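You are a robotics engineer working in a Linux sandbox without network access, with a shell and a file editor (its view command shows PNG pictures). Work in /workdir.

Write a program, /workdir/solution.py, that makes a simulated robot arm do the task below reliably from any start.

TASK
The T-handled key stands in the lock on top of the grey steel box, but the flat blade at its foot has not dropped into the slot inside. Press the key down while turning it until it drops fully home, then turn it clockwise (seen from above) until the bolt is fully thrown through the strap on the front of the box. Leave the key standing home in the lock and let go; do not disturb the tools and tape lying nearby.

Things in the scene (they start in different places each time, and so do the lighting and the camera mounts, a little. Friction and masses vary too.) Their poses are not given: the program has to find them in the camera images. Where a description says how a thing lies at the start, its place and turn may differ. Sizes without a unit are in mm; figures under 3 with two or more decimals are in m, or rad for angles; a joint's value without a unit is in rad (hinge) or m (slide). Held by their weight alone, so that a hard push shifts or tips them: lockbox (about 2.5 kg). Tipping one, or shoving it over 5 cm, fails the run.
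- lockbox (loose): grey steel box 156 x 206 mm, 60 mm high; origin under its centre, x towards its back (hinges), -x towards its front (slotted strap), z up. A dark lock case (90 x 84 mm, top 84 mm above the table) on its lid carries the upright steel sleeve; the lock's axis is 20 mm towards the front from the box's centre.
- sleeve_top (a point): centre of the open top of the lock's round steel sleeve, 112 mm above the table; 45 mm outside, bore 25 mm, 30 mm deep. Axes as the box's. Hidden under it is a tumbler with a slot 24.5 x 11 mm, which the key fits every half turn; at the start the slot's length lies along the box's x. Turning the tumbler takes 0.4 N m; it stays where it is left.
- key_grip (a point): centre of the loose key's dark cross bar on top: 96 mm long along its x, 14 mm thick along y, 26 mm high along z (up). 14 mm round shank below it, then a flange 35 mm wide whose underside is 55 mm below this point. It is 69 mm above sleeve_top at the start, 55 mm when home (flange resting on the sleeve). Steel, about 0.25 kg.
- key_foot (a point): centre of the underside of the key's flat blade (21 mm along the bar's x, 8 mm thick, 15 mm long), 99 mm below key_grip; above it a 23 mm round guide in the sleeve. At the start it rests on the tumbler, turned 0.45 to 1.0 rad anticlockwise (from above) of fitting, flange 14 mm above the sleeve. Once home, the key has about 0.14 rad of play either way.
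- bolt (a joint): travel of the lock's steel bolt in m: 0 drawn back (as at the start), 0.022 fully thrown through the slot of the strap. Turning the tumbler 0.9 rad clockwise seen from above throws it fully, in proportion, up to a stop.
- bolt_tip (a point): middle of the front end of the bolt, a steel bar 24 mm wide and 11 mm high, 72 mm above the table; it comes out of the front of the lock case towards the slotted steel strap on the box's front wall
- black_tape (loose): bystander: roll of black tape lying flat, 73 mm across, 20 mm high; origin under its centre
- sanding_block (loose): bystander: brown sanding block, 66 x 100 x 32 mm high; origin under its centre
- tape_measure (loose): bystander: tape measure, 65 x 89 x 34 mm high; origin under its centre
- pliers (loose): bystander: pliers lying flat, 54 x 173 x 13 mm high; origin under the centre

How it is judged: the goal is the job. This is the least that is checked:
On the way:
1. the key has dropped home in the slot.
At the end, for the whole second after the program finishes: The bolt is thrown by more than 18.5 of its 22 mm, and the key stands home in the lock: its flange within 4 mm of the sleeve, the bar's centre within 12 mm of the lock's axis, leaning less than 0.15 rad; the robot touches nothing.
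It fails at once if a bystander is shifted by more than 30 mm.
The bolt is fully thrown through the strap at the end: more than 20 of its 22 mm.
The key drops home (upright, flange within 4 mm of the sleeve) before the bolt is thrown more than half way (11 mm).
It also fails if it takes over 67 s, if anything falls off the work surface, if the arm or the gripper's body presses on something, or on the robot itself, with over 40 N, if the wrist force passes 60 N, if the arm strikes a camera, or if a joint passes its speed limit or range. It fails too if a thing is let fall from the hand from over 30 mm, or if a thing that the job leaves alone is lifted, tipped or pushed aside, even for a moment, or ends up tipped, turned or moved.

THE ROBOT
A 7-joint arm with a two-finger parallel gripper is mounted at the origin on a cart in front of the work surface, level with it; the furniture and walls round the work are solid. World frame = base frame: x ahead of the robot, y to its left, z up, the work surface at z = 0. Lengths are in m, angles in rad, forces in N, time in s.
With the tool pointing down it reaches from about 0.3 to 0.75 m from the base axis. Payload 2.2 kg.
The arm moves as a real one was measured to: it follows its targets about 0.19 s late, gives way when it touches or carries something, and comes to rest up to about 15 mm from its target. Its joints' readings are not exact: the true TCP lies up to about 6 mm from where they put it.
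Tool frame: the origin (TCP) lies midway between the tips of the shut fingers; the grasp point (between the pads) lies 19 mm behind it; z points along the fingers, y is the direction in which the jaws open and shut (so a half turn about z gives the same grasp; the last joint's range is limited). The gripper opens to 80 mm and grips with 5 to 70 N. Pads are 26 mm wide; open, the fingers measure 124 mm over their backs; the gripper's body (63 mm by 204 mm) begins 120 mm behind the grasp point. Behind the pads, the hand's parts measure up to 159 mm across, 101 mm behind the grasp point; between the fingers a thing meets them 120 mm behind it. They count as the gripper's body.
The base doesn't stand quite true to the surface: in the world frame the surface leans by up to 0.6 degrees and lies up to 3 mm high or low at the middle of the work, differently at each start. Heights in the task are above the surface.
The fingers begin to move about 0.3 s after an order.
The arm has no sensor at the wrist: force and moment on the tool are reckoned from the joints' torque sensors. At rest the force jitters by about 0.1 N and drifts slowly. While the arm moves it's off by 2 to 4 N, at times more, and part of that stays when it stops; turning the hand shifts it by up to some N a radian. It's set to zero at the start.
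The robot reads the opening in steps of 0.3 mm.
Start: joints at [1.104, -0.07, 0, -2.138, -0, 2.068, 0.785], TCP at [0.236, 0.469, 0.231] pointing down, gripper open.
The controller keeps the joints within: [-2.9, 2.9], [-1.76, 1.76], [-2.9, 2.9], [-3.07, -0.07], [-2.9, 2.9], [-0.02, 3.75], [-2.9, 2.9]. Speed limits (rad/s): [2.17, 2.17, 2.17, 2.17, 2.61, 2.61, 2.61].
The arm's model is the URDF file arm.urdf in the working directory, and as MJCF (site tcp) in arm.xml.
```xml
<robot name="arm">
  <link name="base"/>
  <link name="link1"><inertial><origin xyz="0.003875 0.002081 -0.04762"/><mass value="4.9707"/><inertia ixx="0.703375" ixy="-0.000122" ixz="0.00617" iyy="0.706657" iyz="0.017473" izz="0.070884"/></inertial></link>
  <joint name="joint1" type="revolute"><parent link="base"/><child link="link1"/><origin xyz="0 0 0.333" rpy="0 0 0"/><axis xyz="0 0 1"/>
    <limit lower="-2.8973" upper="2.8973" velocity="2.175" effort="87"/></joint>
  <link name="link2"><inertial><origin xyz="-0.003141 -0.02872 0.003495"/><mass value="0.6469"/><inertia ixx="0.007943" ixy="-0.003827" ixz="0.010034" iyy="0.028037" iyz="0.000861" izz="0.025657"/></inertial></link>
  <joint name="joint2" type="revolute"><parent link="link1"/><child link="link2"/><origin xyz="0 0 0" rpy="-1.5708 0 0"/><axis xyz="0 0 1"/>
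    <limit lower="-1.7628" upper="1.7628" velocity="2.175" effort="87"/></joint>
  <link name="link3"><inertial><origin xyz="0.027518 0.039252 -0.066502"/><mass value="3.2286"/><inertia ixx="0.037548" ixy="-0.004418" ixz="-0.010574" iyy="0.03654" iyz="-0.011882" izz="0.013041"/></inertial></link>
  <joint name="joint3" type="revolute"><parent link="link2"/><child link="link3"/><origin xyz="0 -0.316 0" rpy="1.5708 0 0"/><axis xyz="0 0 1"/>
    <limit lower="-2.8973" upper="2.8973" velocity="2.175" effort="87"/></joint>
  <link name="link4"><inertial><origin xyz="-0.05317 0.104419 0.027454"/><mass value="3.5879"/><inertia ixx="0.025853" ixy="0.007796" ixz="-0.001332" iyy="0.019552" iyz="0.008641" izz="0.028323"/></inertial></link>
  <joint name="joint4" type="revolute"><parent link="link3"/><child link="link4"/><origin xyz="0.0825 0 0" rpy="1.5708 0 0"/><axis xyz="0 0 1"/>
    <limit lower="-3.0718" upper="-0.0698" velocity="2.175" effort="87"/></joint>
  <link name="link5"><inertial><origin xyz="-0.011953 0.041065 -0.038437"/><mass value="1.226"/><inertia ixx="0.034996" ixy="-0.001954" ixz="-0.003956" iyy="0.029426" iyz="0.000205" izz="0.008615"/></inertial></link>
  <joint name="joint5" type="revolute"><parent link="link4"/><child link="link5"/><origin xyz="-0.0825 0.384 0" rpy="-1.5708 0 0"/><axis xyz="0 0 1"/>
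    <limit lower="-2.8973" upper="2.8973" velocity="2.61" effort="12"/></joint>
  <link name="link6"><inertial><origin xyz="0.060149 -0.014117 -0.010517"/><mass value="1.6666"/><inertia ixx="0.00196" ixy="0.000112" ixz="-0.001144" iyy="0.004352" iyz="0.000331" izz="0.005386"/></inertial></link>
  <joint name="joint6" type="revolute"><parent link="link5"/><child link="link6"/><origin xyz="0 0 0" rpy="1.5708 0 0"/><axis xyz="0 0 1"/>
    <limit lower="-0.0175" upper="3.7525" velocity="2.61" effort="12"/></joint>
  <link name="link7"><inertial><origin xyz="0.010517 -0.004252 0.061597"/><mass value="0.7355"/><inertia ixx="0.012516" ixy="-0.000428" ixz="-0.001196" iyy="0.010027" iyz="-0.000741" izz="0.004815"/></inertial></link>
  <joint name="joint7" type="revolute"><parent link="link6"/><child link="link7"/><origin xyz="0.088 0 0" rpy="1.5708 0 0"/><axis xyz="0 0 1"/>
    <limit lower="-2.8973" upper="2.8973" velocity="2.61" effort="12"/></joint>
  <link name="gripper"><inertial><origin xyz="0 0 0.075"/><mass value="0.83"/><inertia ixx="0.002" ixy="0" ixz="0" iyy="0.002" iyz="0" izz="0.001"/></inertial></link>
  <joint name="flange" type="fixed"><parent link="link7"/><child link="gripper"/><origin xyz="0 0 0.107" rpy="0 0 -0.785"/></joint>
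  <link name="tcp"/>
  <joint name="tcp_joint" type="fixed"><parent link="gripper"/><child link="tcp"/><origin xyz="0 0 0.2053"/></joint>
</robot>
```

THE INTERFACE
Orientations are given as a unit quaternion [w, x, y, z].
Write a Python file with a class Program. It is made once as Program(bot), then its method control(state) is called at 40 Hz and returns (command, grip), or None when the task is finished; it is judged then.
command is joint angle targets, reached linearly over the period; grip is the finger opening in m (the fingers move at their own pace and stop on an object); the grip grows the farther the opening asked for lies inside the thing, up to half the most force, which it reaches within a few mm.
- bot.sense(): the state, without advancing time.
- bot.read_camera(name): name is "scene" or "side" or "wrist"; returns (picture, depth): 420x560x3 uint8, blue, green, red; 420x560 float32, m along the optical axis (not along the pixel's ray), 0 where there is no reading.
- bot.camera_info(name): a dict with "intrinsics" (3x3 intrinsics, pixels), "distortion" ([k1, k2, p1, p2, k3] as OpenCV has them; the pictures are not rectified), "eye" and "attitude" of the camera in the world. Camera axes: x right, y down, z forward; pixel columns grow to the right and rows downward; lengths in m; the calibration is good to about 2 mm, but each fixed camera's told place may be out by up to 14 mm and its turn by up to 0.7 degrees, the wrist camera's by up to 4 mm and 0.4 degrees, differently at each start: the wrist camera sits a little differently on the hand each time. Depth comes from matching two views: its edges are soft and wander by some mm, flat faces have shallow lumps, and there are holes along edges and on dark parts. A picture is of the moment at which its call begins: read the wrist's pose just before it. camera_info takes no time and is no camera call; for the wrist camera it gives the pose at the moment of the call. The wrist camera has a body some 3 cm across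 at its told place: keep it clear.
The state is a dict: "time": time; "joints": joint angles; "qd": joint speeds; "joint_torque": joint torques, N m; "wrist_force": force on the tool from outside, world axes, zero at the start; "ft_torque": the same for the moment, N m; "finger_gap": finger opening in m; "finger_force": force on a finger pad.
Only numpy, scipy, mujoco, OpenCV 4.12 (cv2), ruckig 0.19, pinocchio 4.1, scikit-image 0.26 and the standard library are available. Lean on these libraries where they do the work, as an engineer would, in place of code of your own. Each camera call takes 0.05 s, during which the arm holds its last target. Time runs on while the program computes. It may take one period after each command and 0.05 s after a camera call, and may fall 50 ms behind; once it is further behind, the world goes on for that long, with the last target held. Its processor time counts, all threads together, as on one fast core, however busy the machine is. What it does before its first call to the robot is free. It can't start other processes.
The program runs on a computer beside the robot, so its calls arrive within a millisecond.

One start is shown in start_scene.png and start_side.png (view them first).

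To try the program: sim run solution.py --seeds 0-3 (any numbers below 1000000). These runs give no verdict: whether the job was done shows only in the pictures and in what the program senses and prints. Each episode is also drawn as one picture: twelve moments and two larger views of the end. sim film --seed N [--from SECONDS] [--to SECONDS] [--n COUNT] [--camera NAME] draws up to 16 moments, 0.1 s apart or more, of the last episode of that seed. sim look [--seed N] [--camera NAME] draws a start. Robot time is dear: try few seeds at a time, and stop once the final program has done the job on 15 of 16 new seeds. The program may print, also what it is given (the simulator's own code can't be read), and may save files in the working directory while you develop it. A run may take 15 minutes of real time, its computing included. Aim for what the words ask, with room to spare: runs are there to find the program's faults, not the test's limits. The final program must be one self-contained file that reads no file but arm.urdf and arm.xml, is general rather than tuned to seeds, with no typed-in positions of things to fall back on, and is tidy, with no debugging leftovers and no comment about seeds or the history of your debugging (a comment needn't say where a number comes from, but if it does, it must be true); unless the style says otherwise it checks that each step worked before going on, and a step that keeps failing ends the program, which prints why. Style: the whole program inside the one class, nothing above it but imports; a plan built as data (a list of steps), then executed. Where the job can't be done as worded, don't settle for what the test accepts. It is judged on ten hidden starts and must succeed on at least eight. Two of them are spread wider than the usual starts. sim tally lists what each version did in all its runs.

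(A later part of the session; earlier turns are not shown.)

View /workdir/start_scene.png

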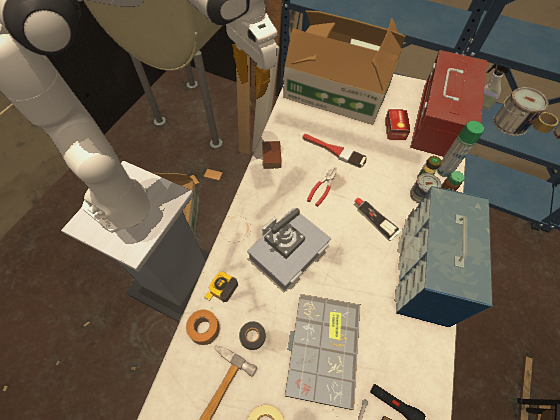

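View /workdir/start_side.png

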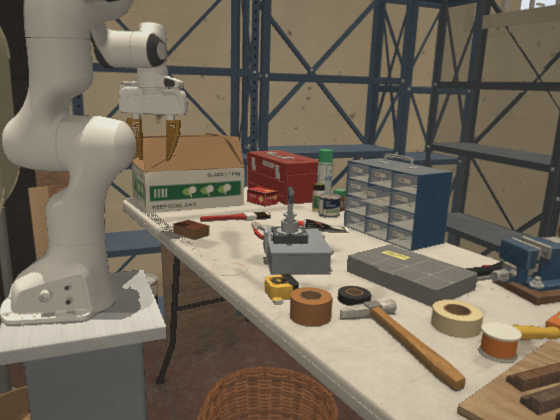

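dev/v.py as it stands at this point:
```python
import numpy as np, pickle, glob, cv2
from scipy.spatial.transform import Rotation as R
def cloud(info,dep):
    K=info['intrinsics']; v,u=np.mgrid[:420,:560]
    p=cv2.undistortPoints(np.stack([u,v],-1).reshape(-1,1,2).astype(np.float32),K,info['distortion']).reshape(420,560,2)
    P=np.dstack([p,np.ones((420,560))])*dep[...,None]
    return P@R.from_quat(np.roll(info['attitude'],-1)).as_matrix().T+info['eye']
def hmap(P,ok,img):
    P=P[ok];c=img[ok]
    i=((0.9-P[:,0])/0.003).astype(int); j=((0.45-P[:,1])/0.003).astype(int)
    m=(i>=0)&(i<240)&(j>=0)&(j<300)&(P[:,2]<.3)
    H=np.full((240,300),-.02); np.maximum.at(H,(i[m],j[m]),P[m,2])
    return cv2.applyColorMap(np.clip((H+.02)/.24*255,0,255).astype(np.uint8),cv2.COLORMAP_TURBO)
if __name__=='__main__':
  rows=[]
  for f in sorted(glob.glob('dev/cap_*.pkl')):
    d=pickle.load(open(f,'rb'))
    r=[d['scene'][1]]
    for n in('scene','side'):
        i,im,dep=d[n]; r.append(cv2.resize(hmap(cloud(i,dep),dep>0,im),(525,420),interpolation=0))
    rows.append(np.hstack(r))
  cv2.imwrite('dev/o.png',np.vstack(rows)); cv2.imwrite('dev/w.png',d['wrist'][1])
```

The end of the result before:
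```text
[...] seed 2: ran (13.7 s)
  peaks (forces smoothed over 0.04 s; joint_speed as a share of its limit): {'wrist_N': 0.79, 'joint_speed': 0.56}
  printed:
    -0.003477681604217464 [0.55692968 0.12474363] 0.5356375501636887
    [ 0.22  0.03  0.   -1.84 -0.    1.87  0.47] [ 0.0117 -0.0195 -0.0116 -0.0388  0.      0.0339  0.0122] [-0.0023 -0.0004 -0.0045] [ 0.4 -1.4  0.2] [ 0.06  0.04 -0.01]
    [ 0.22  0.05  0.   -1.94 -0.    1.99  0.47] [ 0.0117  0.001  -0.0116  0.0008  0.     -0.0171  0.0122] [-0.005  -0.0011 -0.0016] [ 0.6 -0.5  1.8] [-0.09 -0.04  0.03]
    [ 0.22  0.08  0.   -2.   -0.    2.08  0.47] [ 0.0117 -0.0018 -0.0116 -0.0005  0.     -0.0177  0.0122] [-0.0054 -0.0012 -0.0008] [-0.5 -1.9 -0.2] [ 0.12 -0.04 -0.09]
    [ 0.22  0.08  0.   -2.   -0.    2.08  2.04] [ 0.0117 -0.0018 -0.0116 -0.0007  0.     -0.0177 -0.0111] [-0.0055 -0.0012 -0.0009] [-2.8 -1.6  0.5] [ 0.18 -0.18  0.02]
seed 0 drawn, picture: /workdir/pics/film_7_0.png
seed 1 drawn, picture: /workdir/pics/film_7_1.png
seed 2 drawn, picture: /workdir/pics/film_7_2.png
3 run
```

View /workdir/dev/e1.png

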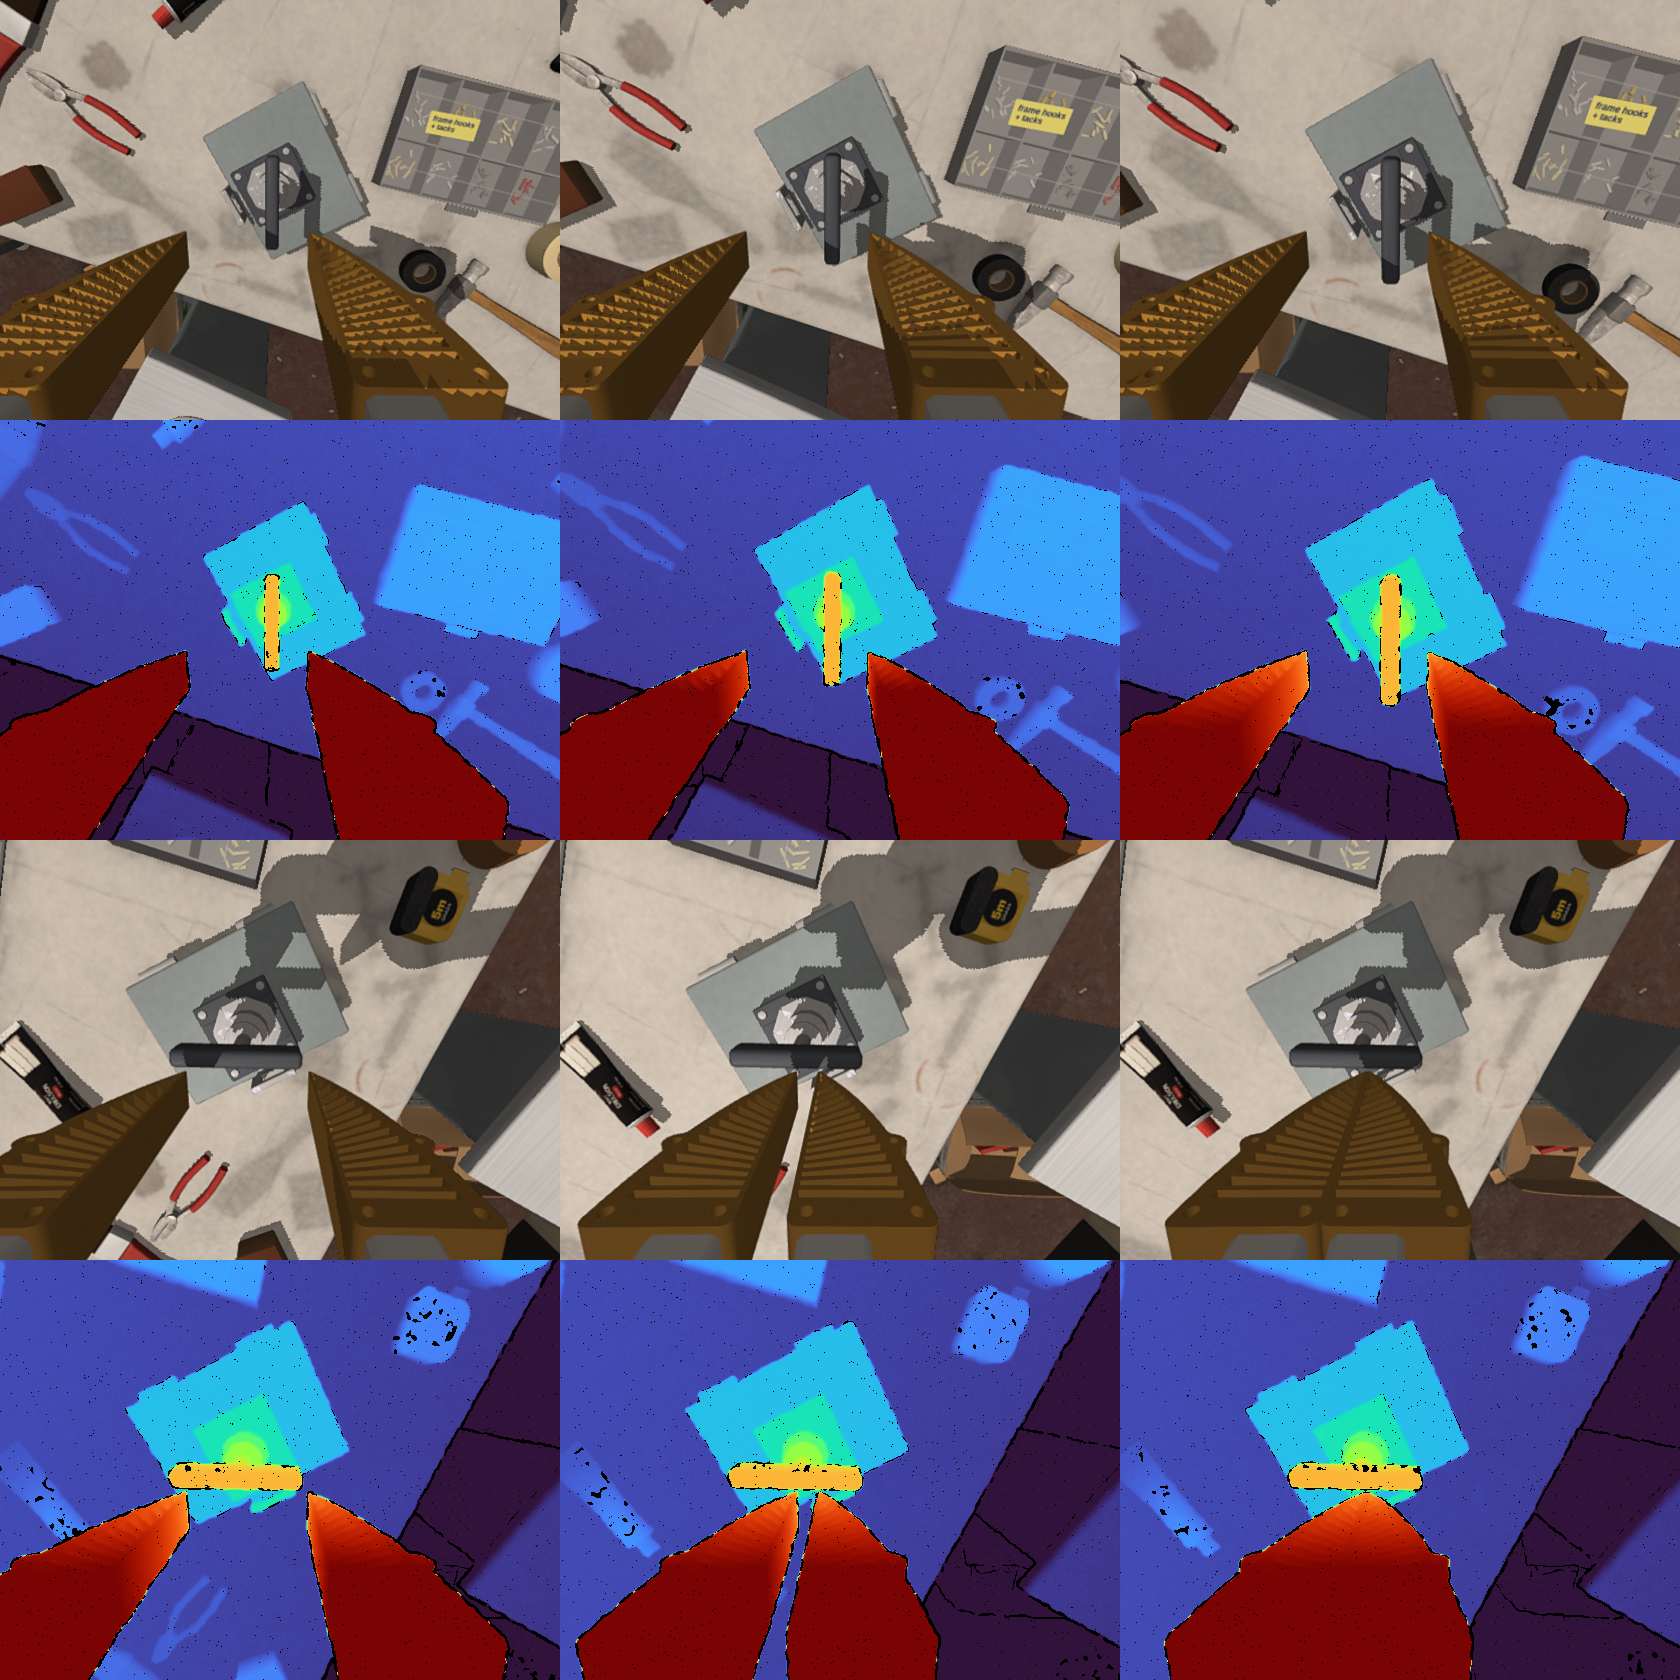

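```bash
cd /workdir; cat > dev/p.py <<'E'
from v import *
for f in sorted(glob.glob('dev/ex_*.pkl')):
    sh,log=pickle.load(open(f,'rb')); print(f)
    for n,st,i,im,dep in sh[2:6]:
        P=cloud(i,dep)[dep>0]
        T=P[abs(P[:,2])<.02][::10]
        for tol in(.01,.005,.003):
            A=np.c_[T[:,:2],np.ones(len(T))]; w=np.linalg.lstsq(A,T[:,2],rcond=None)[0]; T=T[abs(A@w-T[:,2])<tol]
        h=P[:,2]-P[:,:2]@w[:2]-w[2]
        m=(h>.17)&(h<.205); c=np.median(P[m,:2],0); m&=np.linalg.norm(P[:,:2]-c,axis=1)<.07
        top=np.percentile(h[m],85); m&=h>top-.008
        B=P[m,:2]; e,V=np.linalg.eigh(np.cov(B.T)); L=B@V; lo,hi=np.percentile(L,[1,99],axis=0)
        near=np.linalg.norm(P[:,:2]-c,axis=1)<.1
        print((w*1000).round(1),'top',round(top*1e3,1),round(np.percentile(P[m,2],85)*1e3,1),'c',(V@(lo+hi)/2*1e3).round(1),'sz',((hi-lo)*1e3).round(1),'yaw',round(np.arctan2(V[1,1],V[0,1])%np.pi,3),'lid',np.median(h[near&(abs(h-.06)<.01)]).round(4),'case',np.median(h[near&(abs(h-.084)<.004)]).round(4))
E
python3 dev/p.py; python3 - <<'E'
import pickle,glob,cv2,numpy as np
f=sorted(glob.glob('/workdir/dev/ex_*.pkl'))
cv2.imwrite('/workdir/dev/o.png',np.hstack([cv2.resize(pickle.load(open(g,'rb'))[0][4][3][100:300,170:370],None,fx=3,fy=3,interpolation=cv2.INTER_CUBIC) for g in f]))
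E
```

View /workdir/dev/o.png

```text
dev/ex_442.pkl
[5.8 2.8 4.2] top 194.3 201.7 c [449.6 190.3] sz [12.1 90.7] yaw 1.671 lid 0.0599 case 0.0843
[5.4 3.1 4.2] top 194.4 201.6 c [449.4 190.6] sz [12.7 91.6] yaw 1.68 lid 0.0599 case 0.0844
[5.5 3.5 4. ] top 194.4 201.6 c [435.8 190. ] sz [85.5 90.4] yaw 1.664 lid 0.06 case 0.0844
[ 8.8 11.7  1.1] top 194.3 201.8 c [440.1 189.3] sz [27.1 91.6] yaw 1.676 lid 0.0599 case 0.0844
dev/ex_556.pkl
[14.7  2.3 -6.5] top 194.5 196.6 c [567.7 114.9] sz [11.2 89.9] yaw 0.521 lid 0.0599 case 0.0844
[14.5  2.6 -6.5] top 194.4 196.6 c [567.  114.7] sz [11.7 91.2] yaw 0.514 lid 0.0599 case 0.0844
[14.5  2.8 -6.5] top 194.5 196.7 c [571.5 106.2] sz [33.2 92.1] yaw 0.514 lid 0.0599 case 0.0844
[11.4  4.4 -5.1] top 194.3 196.4 c [562.3 123.2] sz [25.8 91.1] yaw 0.522 lid 0.0599 case 0.0844
dev/ex_653.pkl
[ 1.3 -2.3  2.8] top 199.4 207.0 c [902.7 103.3] sz [17.3 77.7] yaw 1.822 lid 0.0623 case 0.0844
[ 1.1 -1.8  2.8] top 194.2 197.4 c [650.2 158.4] sz [12.9 91.5] yaw 0.679 lid 0.0598 case 0.0843
[ 0.9 -1.8  2.9] top 194.1 197.4 c [649.6 159.4] sz [85.4 91.4] yaw 0.675 lid 0.0598 case 0.0843
[ 4.5  1.4 -0. ] top 194.1 197.4 c [650.6 158.4] sz [15.8 86.8] yaw 0.68 lid 0.0598 case 0.0843
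```

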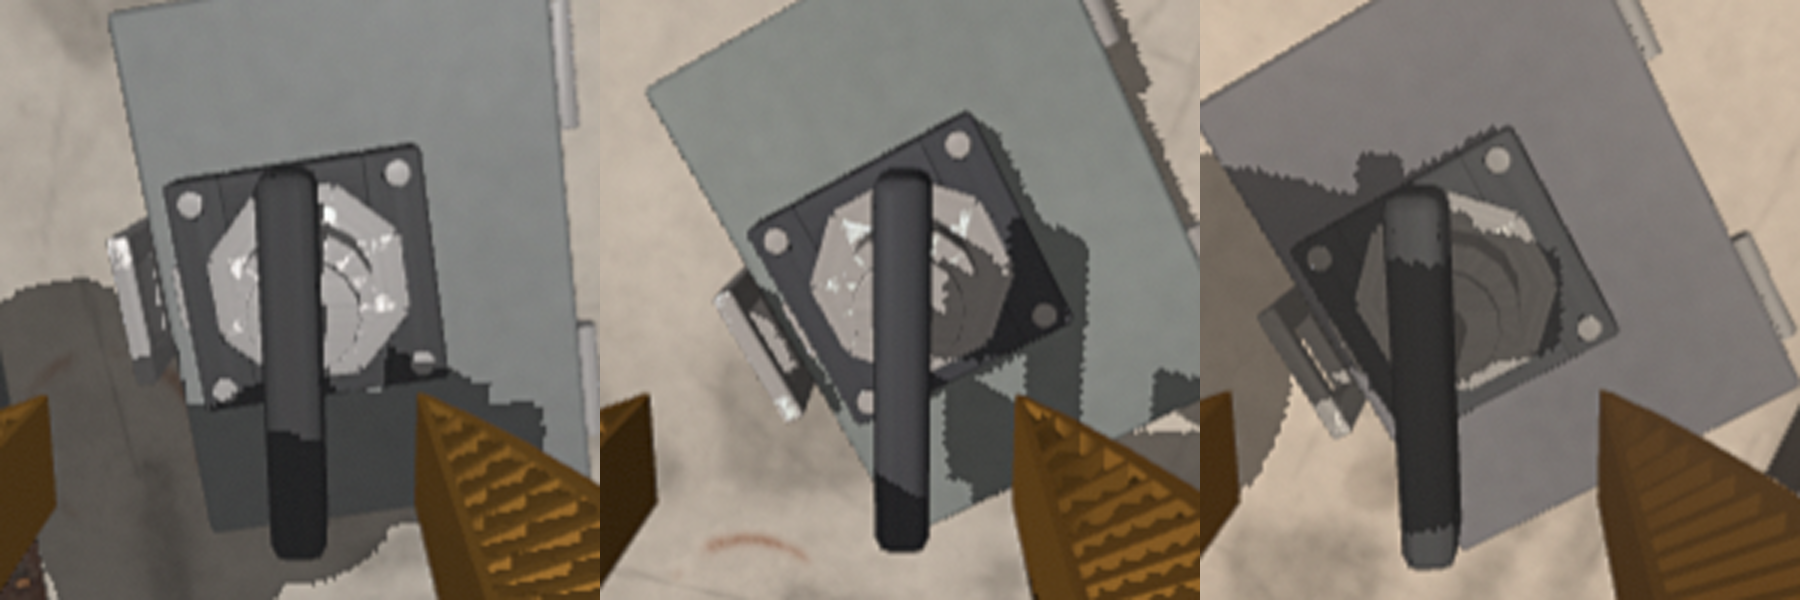

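```bash
cd /workdir; cat > solution.py <<'E'
from collections import deque

import cv2
import mujoco
import numpy as np
from scipy import ndimage, optimize, special
from scipy.spatial.transform import Rotation


class Program:
    """Seats the T-handled key in the lockbox and turns it until the bolt is thrown.

    A hand pose is (x, y, z, yaw) of the TCP, with the fingers pointing down. A key angle
    is the bar's turn from the box's x axis, anticlockwise from above: the blade fits at 0.
    Heights are above the work surface. Units are m, rad, N and s.
    """

    # The lockbox and its key.
    LID_HALF = np.array([0.078, 0.103])
    LID_HEIGHT = 0.060
    AXIS_TO_CENTRE = 0.020
    BAR_LENGTH = 0.096
    BAR_THICKNESS = 0.014
    BAR_TOP_RAISED = 0.194
    BAR_TOP_HOME = 0.180
    PLAY = 0.14
    STOP_ANGLE = -(0.9 + PLAY)

    # The robot, and how it goes about the job.
    PERIOD = 0.025
    LAG_PERIODS = 8
    OPEN = 0.08
    HOVER_HEIGHT = 0.26
    TIP_BELOW_BAR_TOP = 0.034
    PRESS_FORCE = 10.0
    HOLD_FORCE = 6.0
    FORCE_LIMIT = 35.0
    STOP_TORQUE = 0.9
    HOME_TOLERANCE = 0.0025
    TRIES = 3
    DEADLINE = 61.0

    class StepFailed(Exception):
        """A step's check did not pass; the message says why."""

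    def __init__(self, bot):
        self.model = mujoco.MjModel.from_xml_path("arm.xml")
        self.data = mujoco.MjData(self.model)
        self.site = self.model.site("tcp").id
        self.bot = bot
        self.state = bot.sense()

        self.command = np.array(self.state["joints"])
        self.grip = self.OPEN
        self.target = self.hand_pose()
        self.recent_targets = deque([self.target.copy()], maxlen=self.LAG_PERIODS)
        self.trim = np.zeros(6)
        self.force_zero = np.zeros(3)
        self.at_key = False

        # What the cameras have found out; filled in by the steps.
        self.axis = None
        self.surface_z = 0.0
        self.box_yaw = None
        self.fit_yaw = None
        self.key_angle = None
        self.bar_top = None

        # Each step: its name, its action, and the step to resume from if it fails.
        self.plan = [
            ("find box", self.find_box, "find box"),
            ("measure key", self.measure_key, "find box"),
            ("grasp key", self.grasp_key, "measure key"),
            ("seat key", self.seat_key, "measure key"),
            ("throw bolt", self.throw_bolt, "measure key"),
            ("let go", self.let_go, "let go"),
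            ("inspect", self.inspect, "measure key"),
        ]
        self.execution = self.execute()

    # ---------------------------------------------------------------- execution

    def control(self, state):
        self.state = state
        try:
            next(self.execution)
        except StopIteration:
            return None
        self.recent_targets.append(self.target.copy())
        self.command = self.inverse_kinematics(self.target)
        return self.command, self.grip

    def execute(self):
        """Runs the plan, one control period per yield."""
        names = [name for name, _, _ in self.plan]
        failures = dict.fromkeys(names, 0)
        index = 0
        while index < len(self.plan):
            name, action, resume = self.plan[index]
            try:
                for _ in action():
                    self.watch()
                    yield
                index += 1
            except self.StepFailed as reason:
                print(f"Step '{name}' failed: {reason}.")
                failures[name] += 1
                if self.at_key:
                    yield from self.withdraw()
                if failures[name] >= self.TRIES or self.state["time"] > self.DEADLINE:
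                    print(f"Giving up at step '{name}': {reason}.")
                    return
                index = names.index(resume)
        print("Done: the key is home and the bolt is thrown.")

    def watch(self):
        self.require(self.state["time"] < self.DEADLINE, "out of time")
        force = np.linalg.norm(self.state["wrist_force"])
        self.require(force < self.FORCE_LIMIT, f"{force:.0f} N on the hand")

    def require(self, condition, reason):
        if not condition:
            raise self.StepFailed(reason)

    # -------------------------------------------------------------------- steps

    def find_box(self):
        """Finds the key roughly with the scene camera."""
        yield
        points, _ = self.scan("scene")
        bar, box = self.locate(points)
        self.axis = bar["centre"]
        self.choose_grasp(bar["yaw"], box["yaw"])

    def measure_key(self):
        """Measures the key from two hand turns, which cancels the wrist camera's offset."""
        rows, centres, box_yaws = [], [], []
        for angle in (min(self.STOP_ANGLE, self.key_angle - 1.6), max(self.key_angle, 0.6)):
            yield from self.hover(self.axis, self.fit_yaw + angle)
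            points, plane = self.scan("wrist")
            bar, box = self.locate(points)
            self.axis = bar["centre"]
            hand_turn = self.turn(self.hand_pose()[3])
            rows.append(np.hstack([np.eye(2), hand_turn]))
            centres.append(bar["centre"])
            box_yaws.append(box["yaw"])
        solution = np.linalg.solve(np.vstack(rows), np.concatenate(centres))
        self.require(np.linalg.norm(solution[2:]) < 0.012
                     and abs(self.wrap(box_yaws[1] - box_yaws[0])) < 0.08,
                     "the two views of the lock disagree")
        self.axis = solution[:2]
        self.surface_z = plane @ np.append(self.axis, 1.0)
        self.bar_top = bar["top"]
        self.choose_grasp(bar["yaw"], box["yaw"])

    def grasp_key(self):
        """Comes down astride the bar and closes on its middle."""
        yaw = self.fit_yaw + self.key_angle
        top = self.surface_z + self.bar_top
        yield from self.move([*self.axis, top + 0.02, yaw])
        self.at_key = True
        yield from self.move([*self.axis, top - self.TIP_BELOW_BAR_TOP, yaw], speed=0.06)
        yield from self.settle()
        self.force_zero = np.array(self.state["wrist_force"])
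        self.grip = self.BAR_THICKNESS + 0.008
        yield from self.wait_for_fingers()
        self.grip = 0.0
        yield from self.wait_for_fingers()
        gap = self.state["finger_gap"]
        self.require(abs(gap - self.BAR_THICKNESS) < 0.005,
                     f"the fingers closed to {1000 * gap:.1f} mm, not on the bar")

    def seat_key(self):
        """Presses the key down while turning it to the slot, searching about it if need be."""
        if self.is_home(self.bar_top):
            return
        home_z = self.hand_pose()[2] - (self.bar_top - self.BAR_TOP_HOME)
        yield from self.press(self.PRESS_FORCE, 0.5)
        for angle, speed in ((0.2, 0.5), (0.0, 0.2), (-0.1, 0.2), (0.1, 0.2), (-0.2, 0.2), (0.0, 0.2)):
            yield from self.press_and_turn(self.PRESS_FORCE, angle, speed)
            if angle > self.PLAY:
                continue
            yield from self.press_until_still(self.PRESS_FORCE)
            if self.hand_pose()[2] < home_z + 0.005 and self.is_home(self.held_bar_top()):
                return
        raise self.StepFailed("the key did not drop into the slot")

    def throw_bolt(self):
        """Turns the key clockwise until the lock's stop is felt."""
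        yield from self.press(self.HOLD_FORCE, 0.3)
        yield from self.press_and_turn(self.HOLD_FORCE, self.STOP_ANGLE + 0.2, 0.5)
        yield from self.press_and_turn(self.HOLD_FORCE, self.STOP_ANGLE - 0.3, 0.12)
        angle = self.hand_pose()[3] - self.fit_yaw
        self.require(angle < self.STOP_ANGLE + 0.1, f"the key stuck at {angle:.2f} rad")

    def let_go(self):
        """Eases off within the key's play, opens the hand and lifts it clear."""
        yield from self.withdraw()
        self.require(self.state["finger_gap"] > self.OPEN - 0.01, "the hand did not open")

    def inspect(self):
        """Checks with the wrist camera that the key is home and the bolt is out."""
        yield from self.hover(self.axis, self.target[3])
        points, _ = self.scan("wrist")
        bar, box = self.locate(points)
        self.require(self.is_home(bar["top"]), "the key is not home")

    # --------------------------------------------------------------- perception

    def scan(self, camera):
        """Returns the camera's points as (x, y, height), and the surface's plane."""
        info = self.bot.camera_info(camera)
        _, depth = self.bot.read_camera(camera)
        rows, columns = np.nonzero(depth)
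        self.require(len(rows) > 5000, f"no depth from the {camera} camera")
        pixels = np.column_stack([columns, rows]).astype(np.float32)[:, None]
        rays = cv2.undistortPoints(pixels, info["intrinsics"], info["distortion"])[:, 0]
        local = np.column_stack([rays, np.ones(len(rays))]) * depth[rows, columns, None]
        attitude = Rotation.from_quat(np.roll(info["attitude"], -1)).as_matrix()
        points = local @ attitude.T + info["eye"]
        reach = np.hypot(points[:, 0], points[:, 1])
        points = points[(points[:, 0] > 0.2) & (reach < 0.95) & (points[:, 2] > -0.08)]
        plane = self.fit_surface(points[::8])
        points[:, 2] -= points[:, :2] @ plane[:2] + plane[2]
        return points, plane

    def fit_surface(self, points):
        """Fits z = ax + by + c to the work surface, the commonest level near z = 0."""
        counts, edges = np.histogram(points[:, 2], bins=24, range=(-0.06, 0.06))
        self.require(counts.sum() > 300, "the work surface is not in view")
        design = np.column_stack([points[:, :2], np.ones(len(points))])
        plane = np.array([0.0, 0.0, edges[np.argmax(counts)] + 0.0025])
        for tolerance in (0.015, 0.010, 0.006, 0.004):
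            near = np.abs(design @ plane - points[:, 2]) < tolerance
            plane = np.linalg.lstsq(design[near], points[near, 2], rcond=None)[0]
        return plane

    def locate(self, points):
        """Returns the bar and the box: the bar-shaped cluster that stands over a lid."""
        level = points[(points[:, 2] > self.BAR_TOP_HOME - 0.018)
                       & (points[:, 2] < self.BAR_TOP_RAISED + 0.015)]
        self.require(len(level) > 0, "nothing stands as high as the key")
        cells = ((level[:, :2] - level[:, :2].min(axis=0)) / 0.004).astype(int)
        grid = np.zeros(cells.max(axis=0) + 1, bool)
        grid[tuple(cells.T)] = True
        labels = ndimage.label(grid, np.ones((3, 3)))[0][tuple(cells.T)]
        found = []
        for label in np.flatnonzero(np.bincount(labels) >= 30):
            bar = self.fit_bar(level[labels == label])
            if abs(bar["length"] - self.BAR_LENGTH) < 0.03 and bar["width"] < 0.035:
                box = self.fit_box(points, bar["centre"])
                if box is not None:
                    found.append((bar, box))
        self.require(found, "no key standing on a box is in view")
        return max(found, key=lambda pair: pair[1]["match"])

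    def fit_bar(self, points):
        top = np.percentile(points[:, 2], 85)
        outline = points[points[:, 2] > top - 0.008, :2]
        axes = np.linalg.eigh(np.cov(outline.T))[1]
        low, high = np.percentile(outline @ axes, [1, 99], axis=0)
        width, length = high - low
        return {"centre": axes @ (low + high) / 2, "yaw": np.arctan2(axes[1, 1], axes[0, 1]),
                "top": top, "length": length, "width": width}

    def fit_box(self, points, axis):
        """Fits the lid's rectangle about the lock's axis; None if there is no such lid."""
        near = points[np.linalg.norm(points[:, :2] - axis, axis=1) < 0.16]
        near = near[::1 + len(near) // 8000]
        on_lid = np.abs(near[:, 2] - self.LID_HEIGHT) < 0.008
        if on_lid.sum() < 200:
            return None
        used = on_lid | (near[:, 2] < self.LID_HEIGHT / 2)
        places, votes = near[used, :2], np.where(on_lid[used], 1.0, -1.0) / on_lid.sum()

        def misfit(pose):
            local = (places - pose[:2]) @ self.turn(pose[2]) - [self.AXIS_TO_CENTRE, 0.0]
            margin = self.LID_HALF - np.abs(local)
            return -votes @ special.expit(np.minimum(margin[:, 0], margin[:, 1]) / 0.001)

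        start = min((np.append(axis, yaw) for yaw in np.arange(-np.pi, np.pi, 0.1)), key=misfit)
        simplex = np.vstack([start, start + np.diag([0.004, 0.004, 0.05])])
        fit = optimize.minimize(misfit, start, method="Nelder-Mead",
                                options={"initial_simplex": simplex, "xatol": 3e-4, "maxfev": 150})
        if -fit.fun < 0.5:
            return None
        return {"axis": fit.x[:2], "yaw": fit.x[2], "match": -fit.fun}

    def held_bar_top(self):
        """Measures the height of the bar's top where it sticks out of the fingers."""
        pose = self.hand_pose()
        points, _ = self.scan("wrist")
        along, across = ((points[:, :2] - pose[:2]) @ self.turn(pose[3])).T
        on_bar = ((along > 0.024) & (along < 0.042) & (np.abs(across) < 0.012)
                  & (np.abs(points[:, 2] - self.BAR_TOP_HOME) < 0.025))
        self.require(on_bar.sum() > 30, "the bar is not seen in the hand")
        return np.percentile(points[on_bar, 2], 85)

    def is_home(self, bar_top):
        return abs(bar_top - self.BAR_TOP_HOME) < self.HOME_TOLERANCE

    def choose_grasp(self, bar_yaw, box_yaw):
        """Of the hand yaws that fit the slot, takes the one that leaves joint 7 most room."""
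        self.box_yaw = box_yaw
        self.key_angle = self.wrap(bar_yaw - box_yaw, np.pi)
        middle_yaw = np.arctan2(self.axis[1], self.axis[0]) + np.pi / 4
        if self.fit_yaw is not None:
            middle_yaw = self.fit_yaw
        self.fit_yaw = middle_yaw + self.wrap(box_yaw - middle_yaw, np.pi)

    # ------------------------------------------------------------------- motion

    def hover(self, place, yaw):
        yield from self.move([*place, self.surface_z + self.HOVER_HEIGHT, yaw])
        yield from self.wait(0.5)

    def move(self, goal, speed=0.25, turn_speed=1.1):
        """Moves in a straight line with least jerk; the speeds are averages."""
        start = self.target.copy()
        change = np.asarray(goal) - start
        duration = max(0.6, np.linalg.norm(change[:3]) / speed, abs(change[3]) / turn_speed)
        for s in np.linspace(0.0, 1.0, int(duration / self.PERIOD) + 1)[1:]:
            self.target = start + change * s**3 * (10 - 15 * s + 6 * s**2)
            if self.at_key:
                self.adjust_trim()
            yield

    def settle(self):
        """Trims the targets until the hand rests where it should."""
        for step in range(int(2.0 / self.PERIOD)):
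            error = self.adjust_trim()
            if step > 2 * self.LAG_PERIODS and np.linalg.norm(error[:3]) < 0.0012:
                return
            yield
        self.require(np.linalg.norm(error[:3]) < 0.005, "the hand does not reach its place")

    def adjust_trim(self):
        """Integrates the error that joint friction leaves, allowing for the arm's lag."""
        error = self.pose_error(*self.frame(self.recent_targets[0]), self.state["joints"])
        limit = np.repeat([0.015, 0.04], 3)
        self.trim = np.clip(self.trim + 2.0 * self.PERIOD * error, -limit, limit)
        return error

    def wait(self, duration):
        for _ in range(round(duration / self.PERIOD)):
            yield

    def wait_for_fingers(self):
        yield from self.wait(0.45)
        for _ in range(20):
            gap = self.state["finger_gap"]
            yield from self.wait(0.1)
            if abs(self.state["finger_gap"] - gap) < 0.0005:
                return

    def press(self, force, duration):
        """Moves the target up or down so that the hand presses down with the given force."""
        lowest = self.surface_z + self.BAR_TOP_HOME - self.TIP_BELOW_BAR_TOP - 0.025
        for _ in range(round(duration / self.PERIOD)):
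            excess = self.state["wrist_force"][2] - self.force_zero[2] - force
            self.target[2] = max(lowest, self.target[2]
                                 + self.PERIOD * np.clip(0.002 * excess, -0.02, 0.02))
            yield

    def press_until_still(self, force):
        yield from self.press(force, 0.3)
        for _ in range(8):
            height = self.hand_pose()[2]
            yield from self.press(force, 0.3)
            if height - self.hand_pose()[2] < 0.0003:
                return

    def press_and_turn(self, force, angle, speed):
        """Turns to a key angle while pressing; ends early if the key resists too much."""
        while abs(remaining := self.fit_yaw + angle - self.target[3]) > 1e-6:
            if -np.sign(remaining) * self.state["ft_torque"][2] > self.STOP_TORQUE:
                return
            self.target[3] += np.clip(remaining, -speed * self.PERIOD, speed * self.PERIOD)
            yield from self.press(force, self.PERIOD)

    def withdraw(self):
        """Takes the load off the key, opens the hand and lifts it to the hover height."""
        self.at_key = False
        pose = self.hand_pose()
        yield from self.move([*self.target[:2], pose[2], pose[3] + self.PLAY / 2])
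        self.grip = self.OPEN
        yield from self.wait_for_fingers()
        self.trim = np.zeros(6)
        yield from self.move([*self.target[:2], self.surface_z + self.HOVER_HEIGHT, self.target[3]],
                             speed=0.12)

    # --------------------------------------------------------------- kinematics

    def forward_kinematics(self, joints):
        self.data.qpos[:] = joints
        mujoco.mj_kinematics(self.model, self.data)
        return (self.data.site_xpos[self.site].copy(),
                self.data.site_xmat[self.site].reshape(3, 3).copy())

    def hand_pose(self):
        """The measured pose, its yaw unwrapped to follow the joints."""
        joints = self.state["joints"]
        position, rotation = self.forward_kinematics(joints)
        rough_yaw = joints[0] + joints[2] - joints[6] + np.pi / 4
        yaw = np.arctan2(rotation[1, 0], rotation[0, 0])
        return np.append(position, rough_yaw + self.wrap(yaw - rough_yaw))

    def pose_error(self, position, rotation, joints):
        reached, attitude = self.forward_kinematics(joints)
        return np.append(position - reached, cv2.Rodrigues(rotation @ attitude.T)[0])

    def inverse_kinematics(self, pose):
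        """Damped least squares from the last command, with joint 3 held still."""
        position, rotation = self.frame(pose)
        position = position + self.trim[:3]
        rotation = cv2.Rodrigues(self.trim[3:])[0] @ rotation
        joints, jacobian = self.command.copy(), np.zeros((6, 7))
        for _ in range(3):
            error = self.pose_error(position, rotation, joints)
            mujoco.mj_comPos(self.model, self.data)
            mujoco.mj_jacSite(self.model, self.data, jacobian[:3], jacobian[3:], self.site)
            jacobian[:, 2] = 0.0
            joints += jacobian.T @ np.linalg.solve(jacobian @ jacobian.T + 1e-4 * np.eye(6), error)
        most = np.repeat([1.7, 2.2], [4, 3]) * self.PERIOD
        joints = np.clip(joints, self.command - most, self.command + most)
        return np.clip(joints, self.model.jnt_range[:, 0] + 0.03, self.model.jnt_range[:, 1] - 0.03)

    @staticmethod
    def frame(pose):
        cos, sin = np.cos(pose[3]), np.sin(pose[3])
        return pose[:3], np.array([[cos, sin, 0.0], [sin, -cos, 0.0], [0.0, 0.0, -1.0]])

    @staticmethod
    def turn(angle):
        return np.array([[np.cos(angle), -np.sin(angle)], [np.sin(angle), np.cos(angle)]])

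    @staticmethod
    def wrap(angle, period=2 * np.pi):
        return (angle + period / 2) % period - period / 2
E
cat > dev/tail.py <<'E'

import pickle as _pk, os as _os
_P=Program
class Program(_P):
    def __init__(s,bot):
        super().__init__(bot); s.L=[]; s.S=[]; s.step=''
        def w(n,a):
            def f():
                s.step=n; print('%.1f %s'%(s.state['time'],n)); yield from a()
            return f
        s.plan=[(n,w(n,a),r) for n,a,r in s.plan]
    def scan(s,c):
        r=super().scan(c); s.S.append((s.step,r[0].astype('f4'))); return r
    def locate(s,p):
        bar,box=super().locate(p)
        print('   bar',(bar['centre']*1e3).round(1),'top %.1f len %.0f ang %.3f'%(bar['top']*1e3,bar['length']*1e3,s.wrap(bar['yaw']-box['yaw'],np.pi)),'box',(box['axis']*1e3).round(1),'yaw %.3f m %.2f'%(box['yaw'],box['match']))
        s.last=(bar,box); return bar,box
    def held_bar_top(s):
        r=super().held_bar_top(); print('   held top %.1f'%(r*1e3)); return r
    def control(s,st):
        r=super().control(st)
        s.L.append((st,s.step,s.target.copy(),s.hand_pose(),s.trim.copy()))
        if r is None:
            n='dev/log_%03d_%d.pkl'%(s.axis[0]*1e3,s.axis[1]*1e3); print(n)
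            _pk.dump(dict(L=s.L,S=s.S,fit=s.fit_yaw,axis=s.axis,last=s.last,im=s.bot.read_camera('wrist')[0]),open(n,'wb'))
        return r
E
cat > dev/off.py <<'E'
import sys,glob,pickle,time,numpy as np; sys.path.insert(0,'.')
from solution import Program
class B:
    def sense(s): return {'joints':np.array([1.104,-.07,0,-2.138,0,2.068,.785])}
    def camera_info(s,n): return s.c[0]
    def read_camera(s,n): return s.c[1:]
b=B(); p=Program(b)
cs=[pickle.load(open(f,'rb'))['scene'] for f in sorted(glob.glob('dev/cap_*'))]
for f in sorted(glob.glob('dev/ex_*.pkl')):
    sh=pickle.load(open(f,'rb'))[0]; cs+=[sh[k][2:] for k in (0,2,3,5)]
for b.c in cs:
    t=time.time(); P,pl=p.scan('x')
    try: bar,box=p.locate(P); print(pl.round(3),{k:np.round(v,4) for k,v in bar.items()}.values(),{k:np.round(v,4) for k,v in box.items()}.values(),round(time.time()-t,2))
    except p.StepFailed as e: print(e)
E
python3 dev/off.py | sed 's/np.float64//g;s/dict_values//g;s/array//g'
```

```text
[-0.006  0.006 -0.007] ([([0.6526, 0.1572]), (-2.4857), (0.1949), (0.0879), (0.0141)]) ([([0.6531, 0.1655]), (-0.4231), (0.8744)]) 0.07
[ 0.014 -0.001 -0.013] ([([0.5259, 0.1038]), (1.8893), (0.1924), (0.0868), (0.0102)]) ([([0.5242, 0.1105]), (0.2953), (0.9184)]) 0.06
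[-0.007  0.015  0.02 ] ([([0.4412, 0.187 ]), (1.6396), (0.1929), (0.0857), (0.0107)]) ([([0.4376, 0.1983]), (0.2095), (0.8883)]) 0.05
[ 0.003  0.018 -0.008] ([([0.5568, 0.1268]), (-2.6041), (0.1927), (0.0822), (0.0135)]) ([([0.5564, 0.1368]), (-0.5836), (0.8728)]) 0.06
[-0.007  0.015  0.02 ] ([([0.4412, 0.187 ]), (1.6396), (0.1929), (0.0857), (0.0107)]) ([([0.4376, 0.1983]), (0.2095), (0.8883)]) 0.07
[0.006 0.003 0.004] ([([0.4496, 0.1903]), (1.6706), (0.1943), (0.0907), (0.0121)]) ([([0.4501, 0.1903]), (0.2227), (0.9669)]) 0.06
[0.005 0.003 0.004] ([([0.4494, 0.1907]), (1.6751), (0.1944), (0.0915), (0.0126)]) ([([0.4508, 0.1912]), (0.2243), (0.9524)]) 0.07
[0.009 0.012 0.001] ([([0.4408, 0.1865]), (1.6729), (0.1943), (0.0978), (0.0262)]) ([([0.4525, 0.1929]), (0.2218), (0.9622)]) 0.06
[ 0.003  0.018 -0.008] ([([0.5568, 0.1268]), (-2.6041), (0.1927), (0.0822), (0.0135)]) ([([0.5564, 0.1368]), (-0.5836), (0.8728)]) 0.05
[ 0.014  0.002 -0.006] ([([0.5677, 0.1149]), (-2.6204), (0.1945), (0.0899), (0.0112)]) ([([0.5687, 0.114 ]), (-0.571), (0.9565)]) 0.05
[ 0.014  0.003 -0.006] ([([0.567 , 0.1148]), (-2.63), (0.1944), (0.0911), (0.0116)]) ([([0.5699, 0.1135]), (-0.5542), (0.9616)]) 0.05
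[ 0.011  0.004 -0.005] ([([0.5645, 0.1192]), (-2.6237), (0.1943), (0.0913), (0.0166)]) ([([0.5695, 0.1158]), (-0.5544), (0.9656)]) 0.05
[-0.006  0.006 -0.007] ([([0.6526, 0.1572]), (-2.4857), (0.1949), (0.0879), (0.0141)]) ([([0.6531, 0.1655]), (-0.4231), (0.8744)]) 0.05
[ 0.001 -0.002  0.003] ([([0.6506, 0.1582]), (-2.4685), (0.1941), (0.0902), (0.0125)]) ([([0.6512, 0.156 ]), (-0.3999), (0.9611)]) 0.06
[ 0.001 -0.002  0.003] ([([0.6503, 0.1584]), (-2.4669), (0.1942), (0.0913), (0.0128)]) ([([0.6513, 0.1574]), (-0.4061), (0.9541)]) 0.05
[0.004 0.001 0.   ] ([([0.6491, 0.1605]), (-2.4631), (0.1941), (0.0869), (0.0216)]) ([([0.6565, 0.1584]), (-0.414), (0.9677)]) 0.05
```

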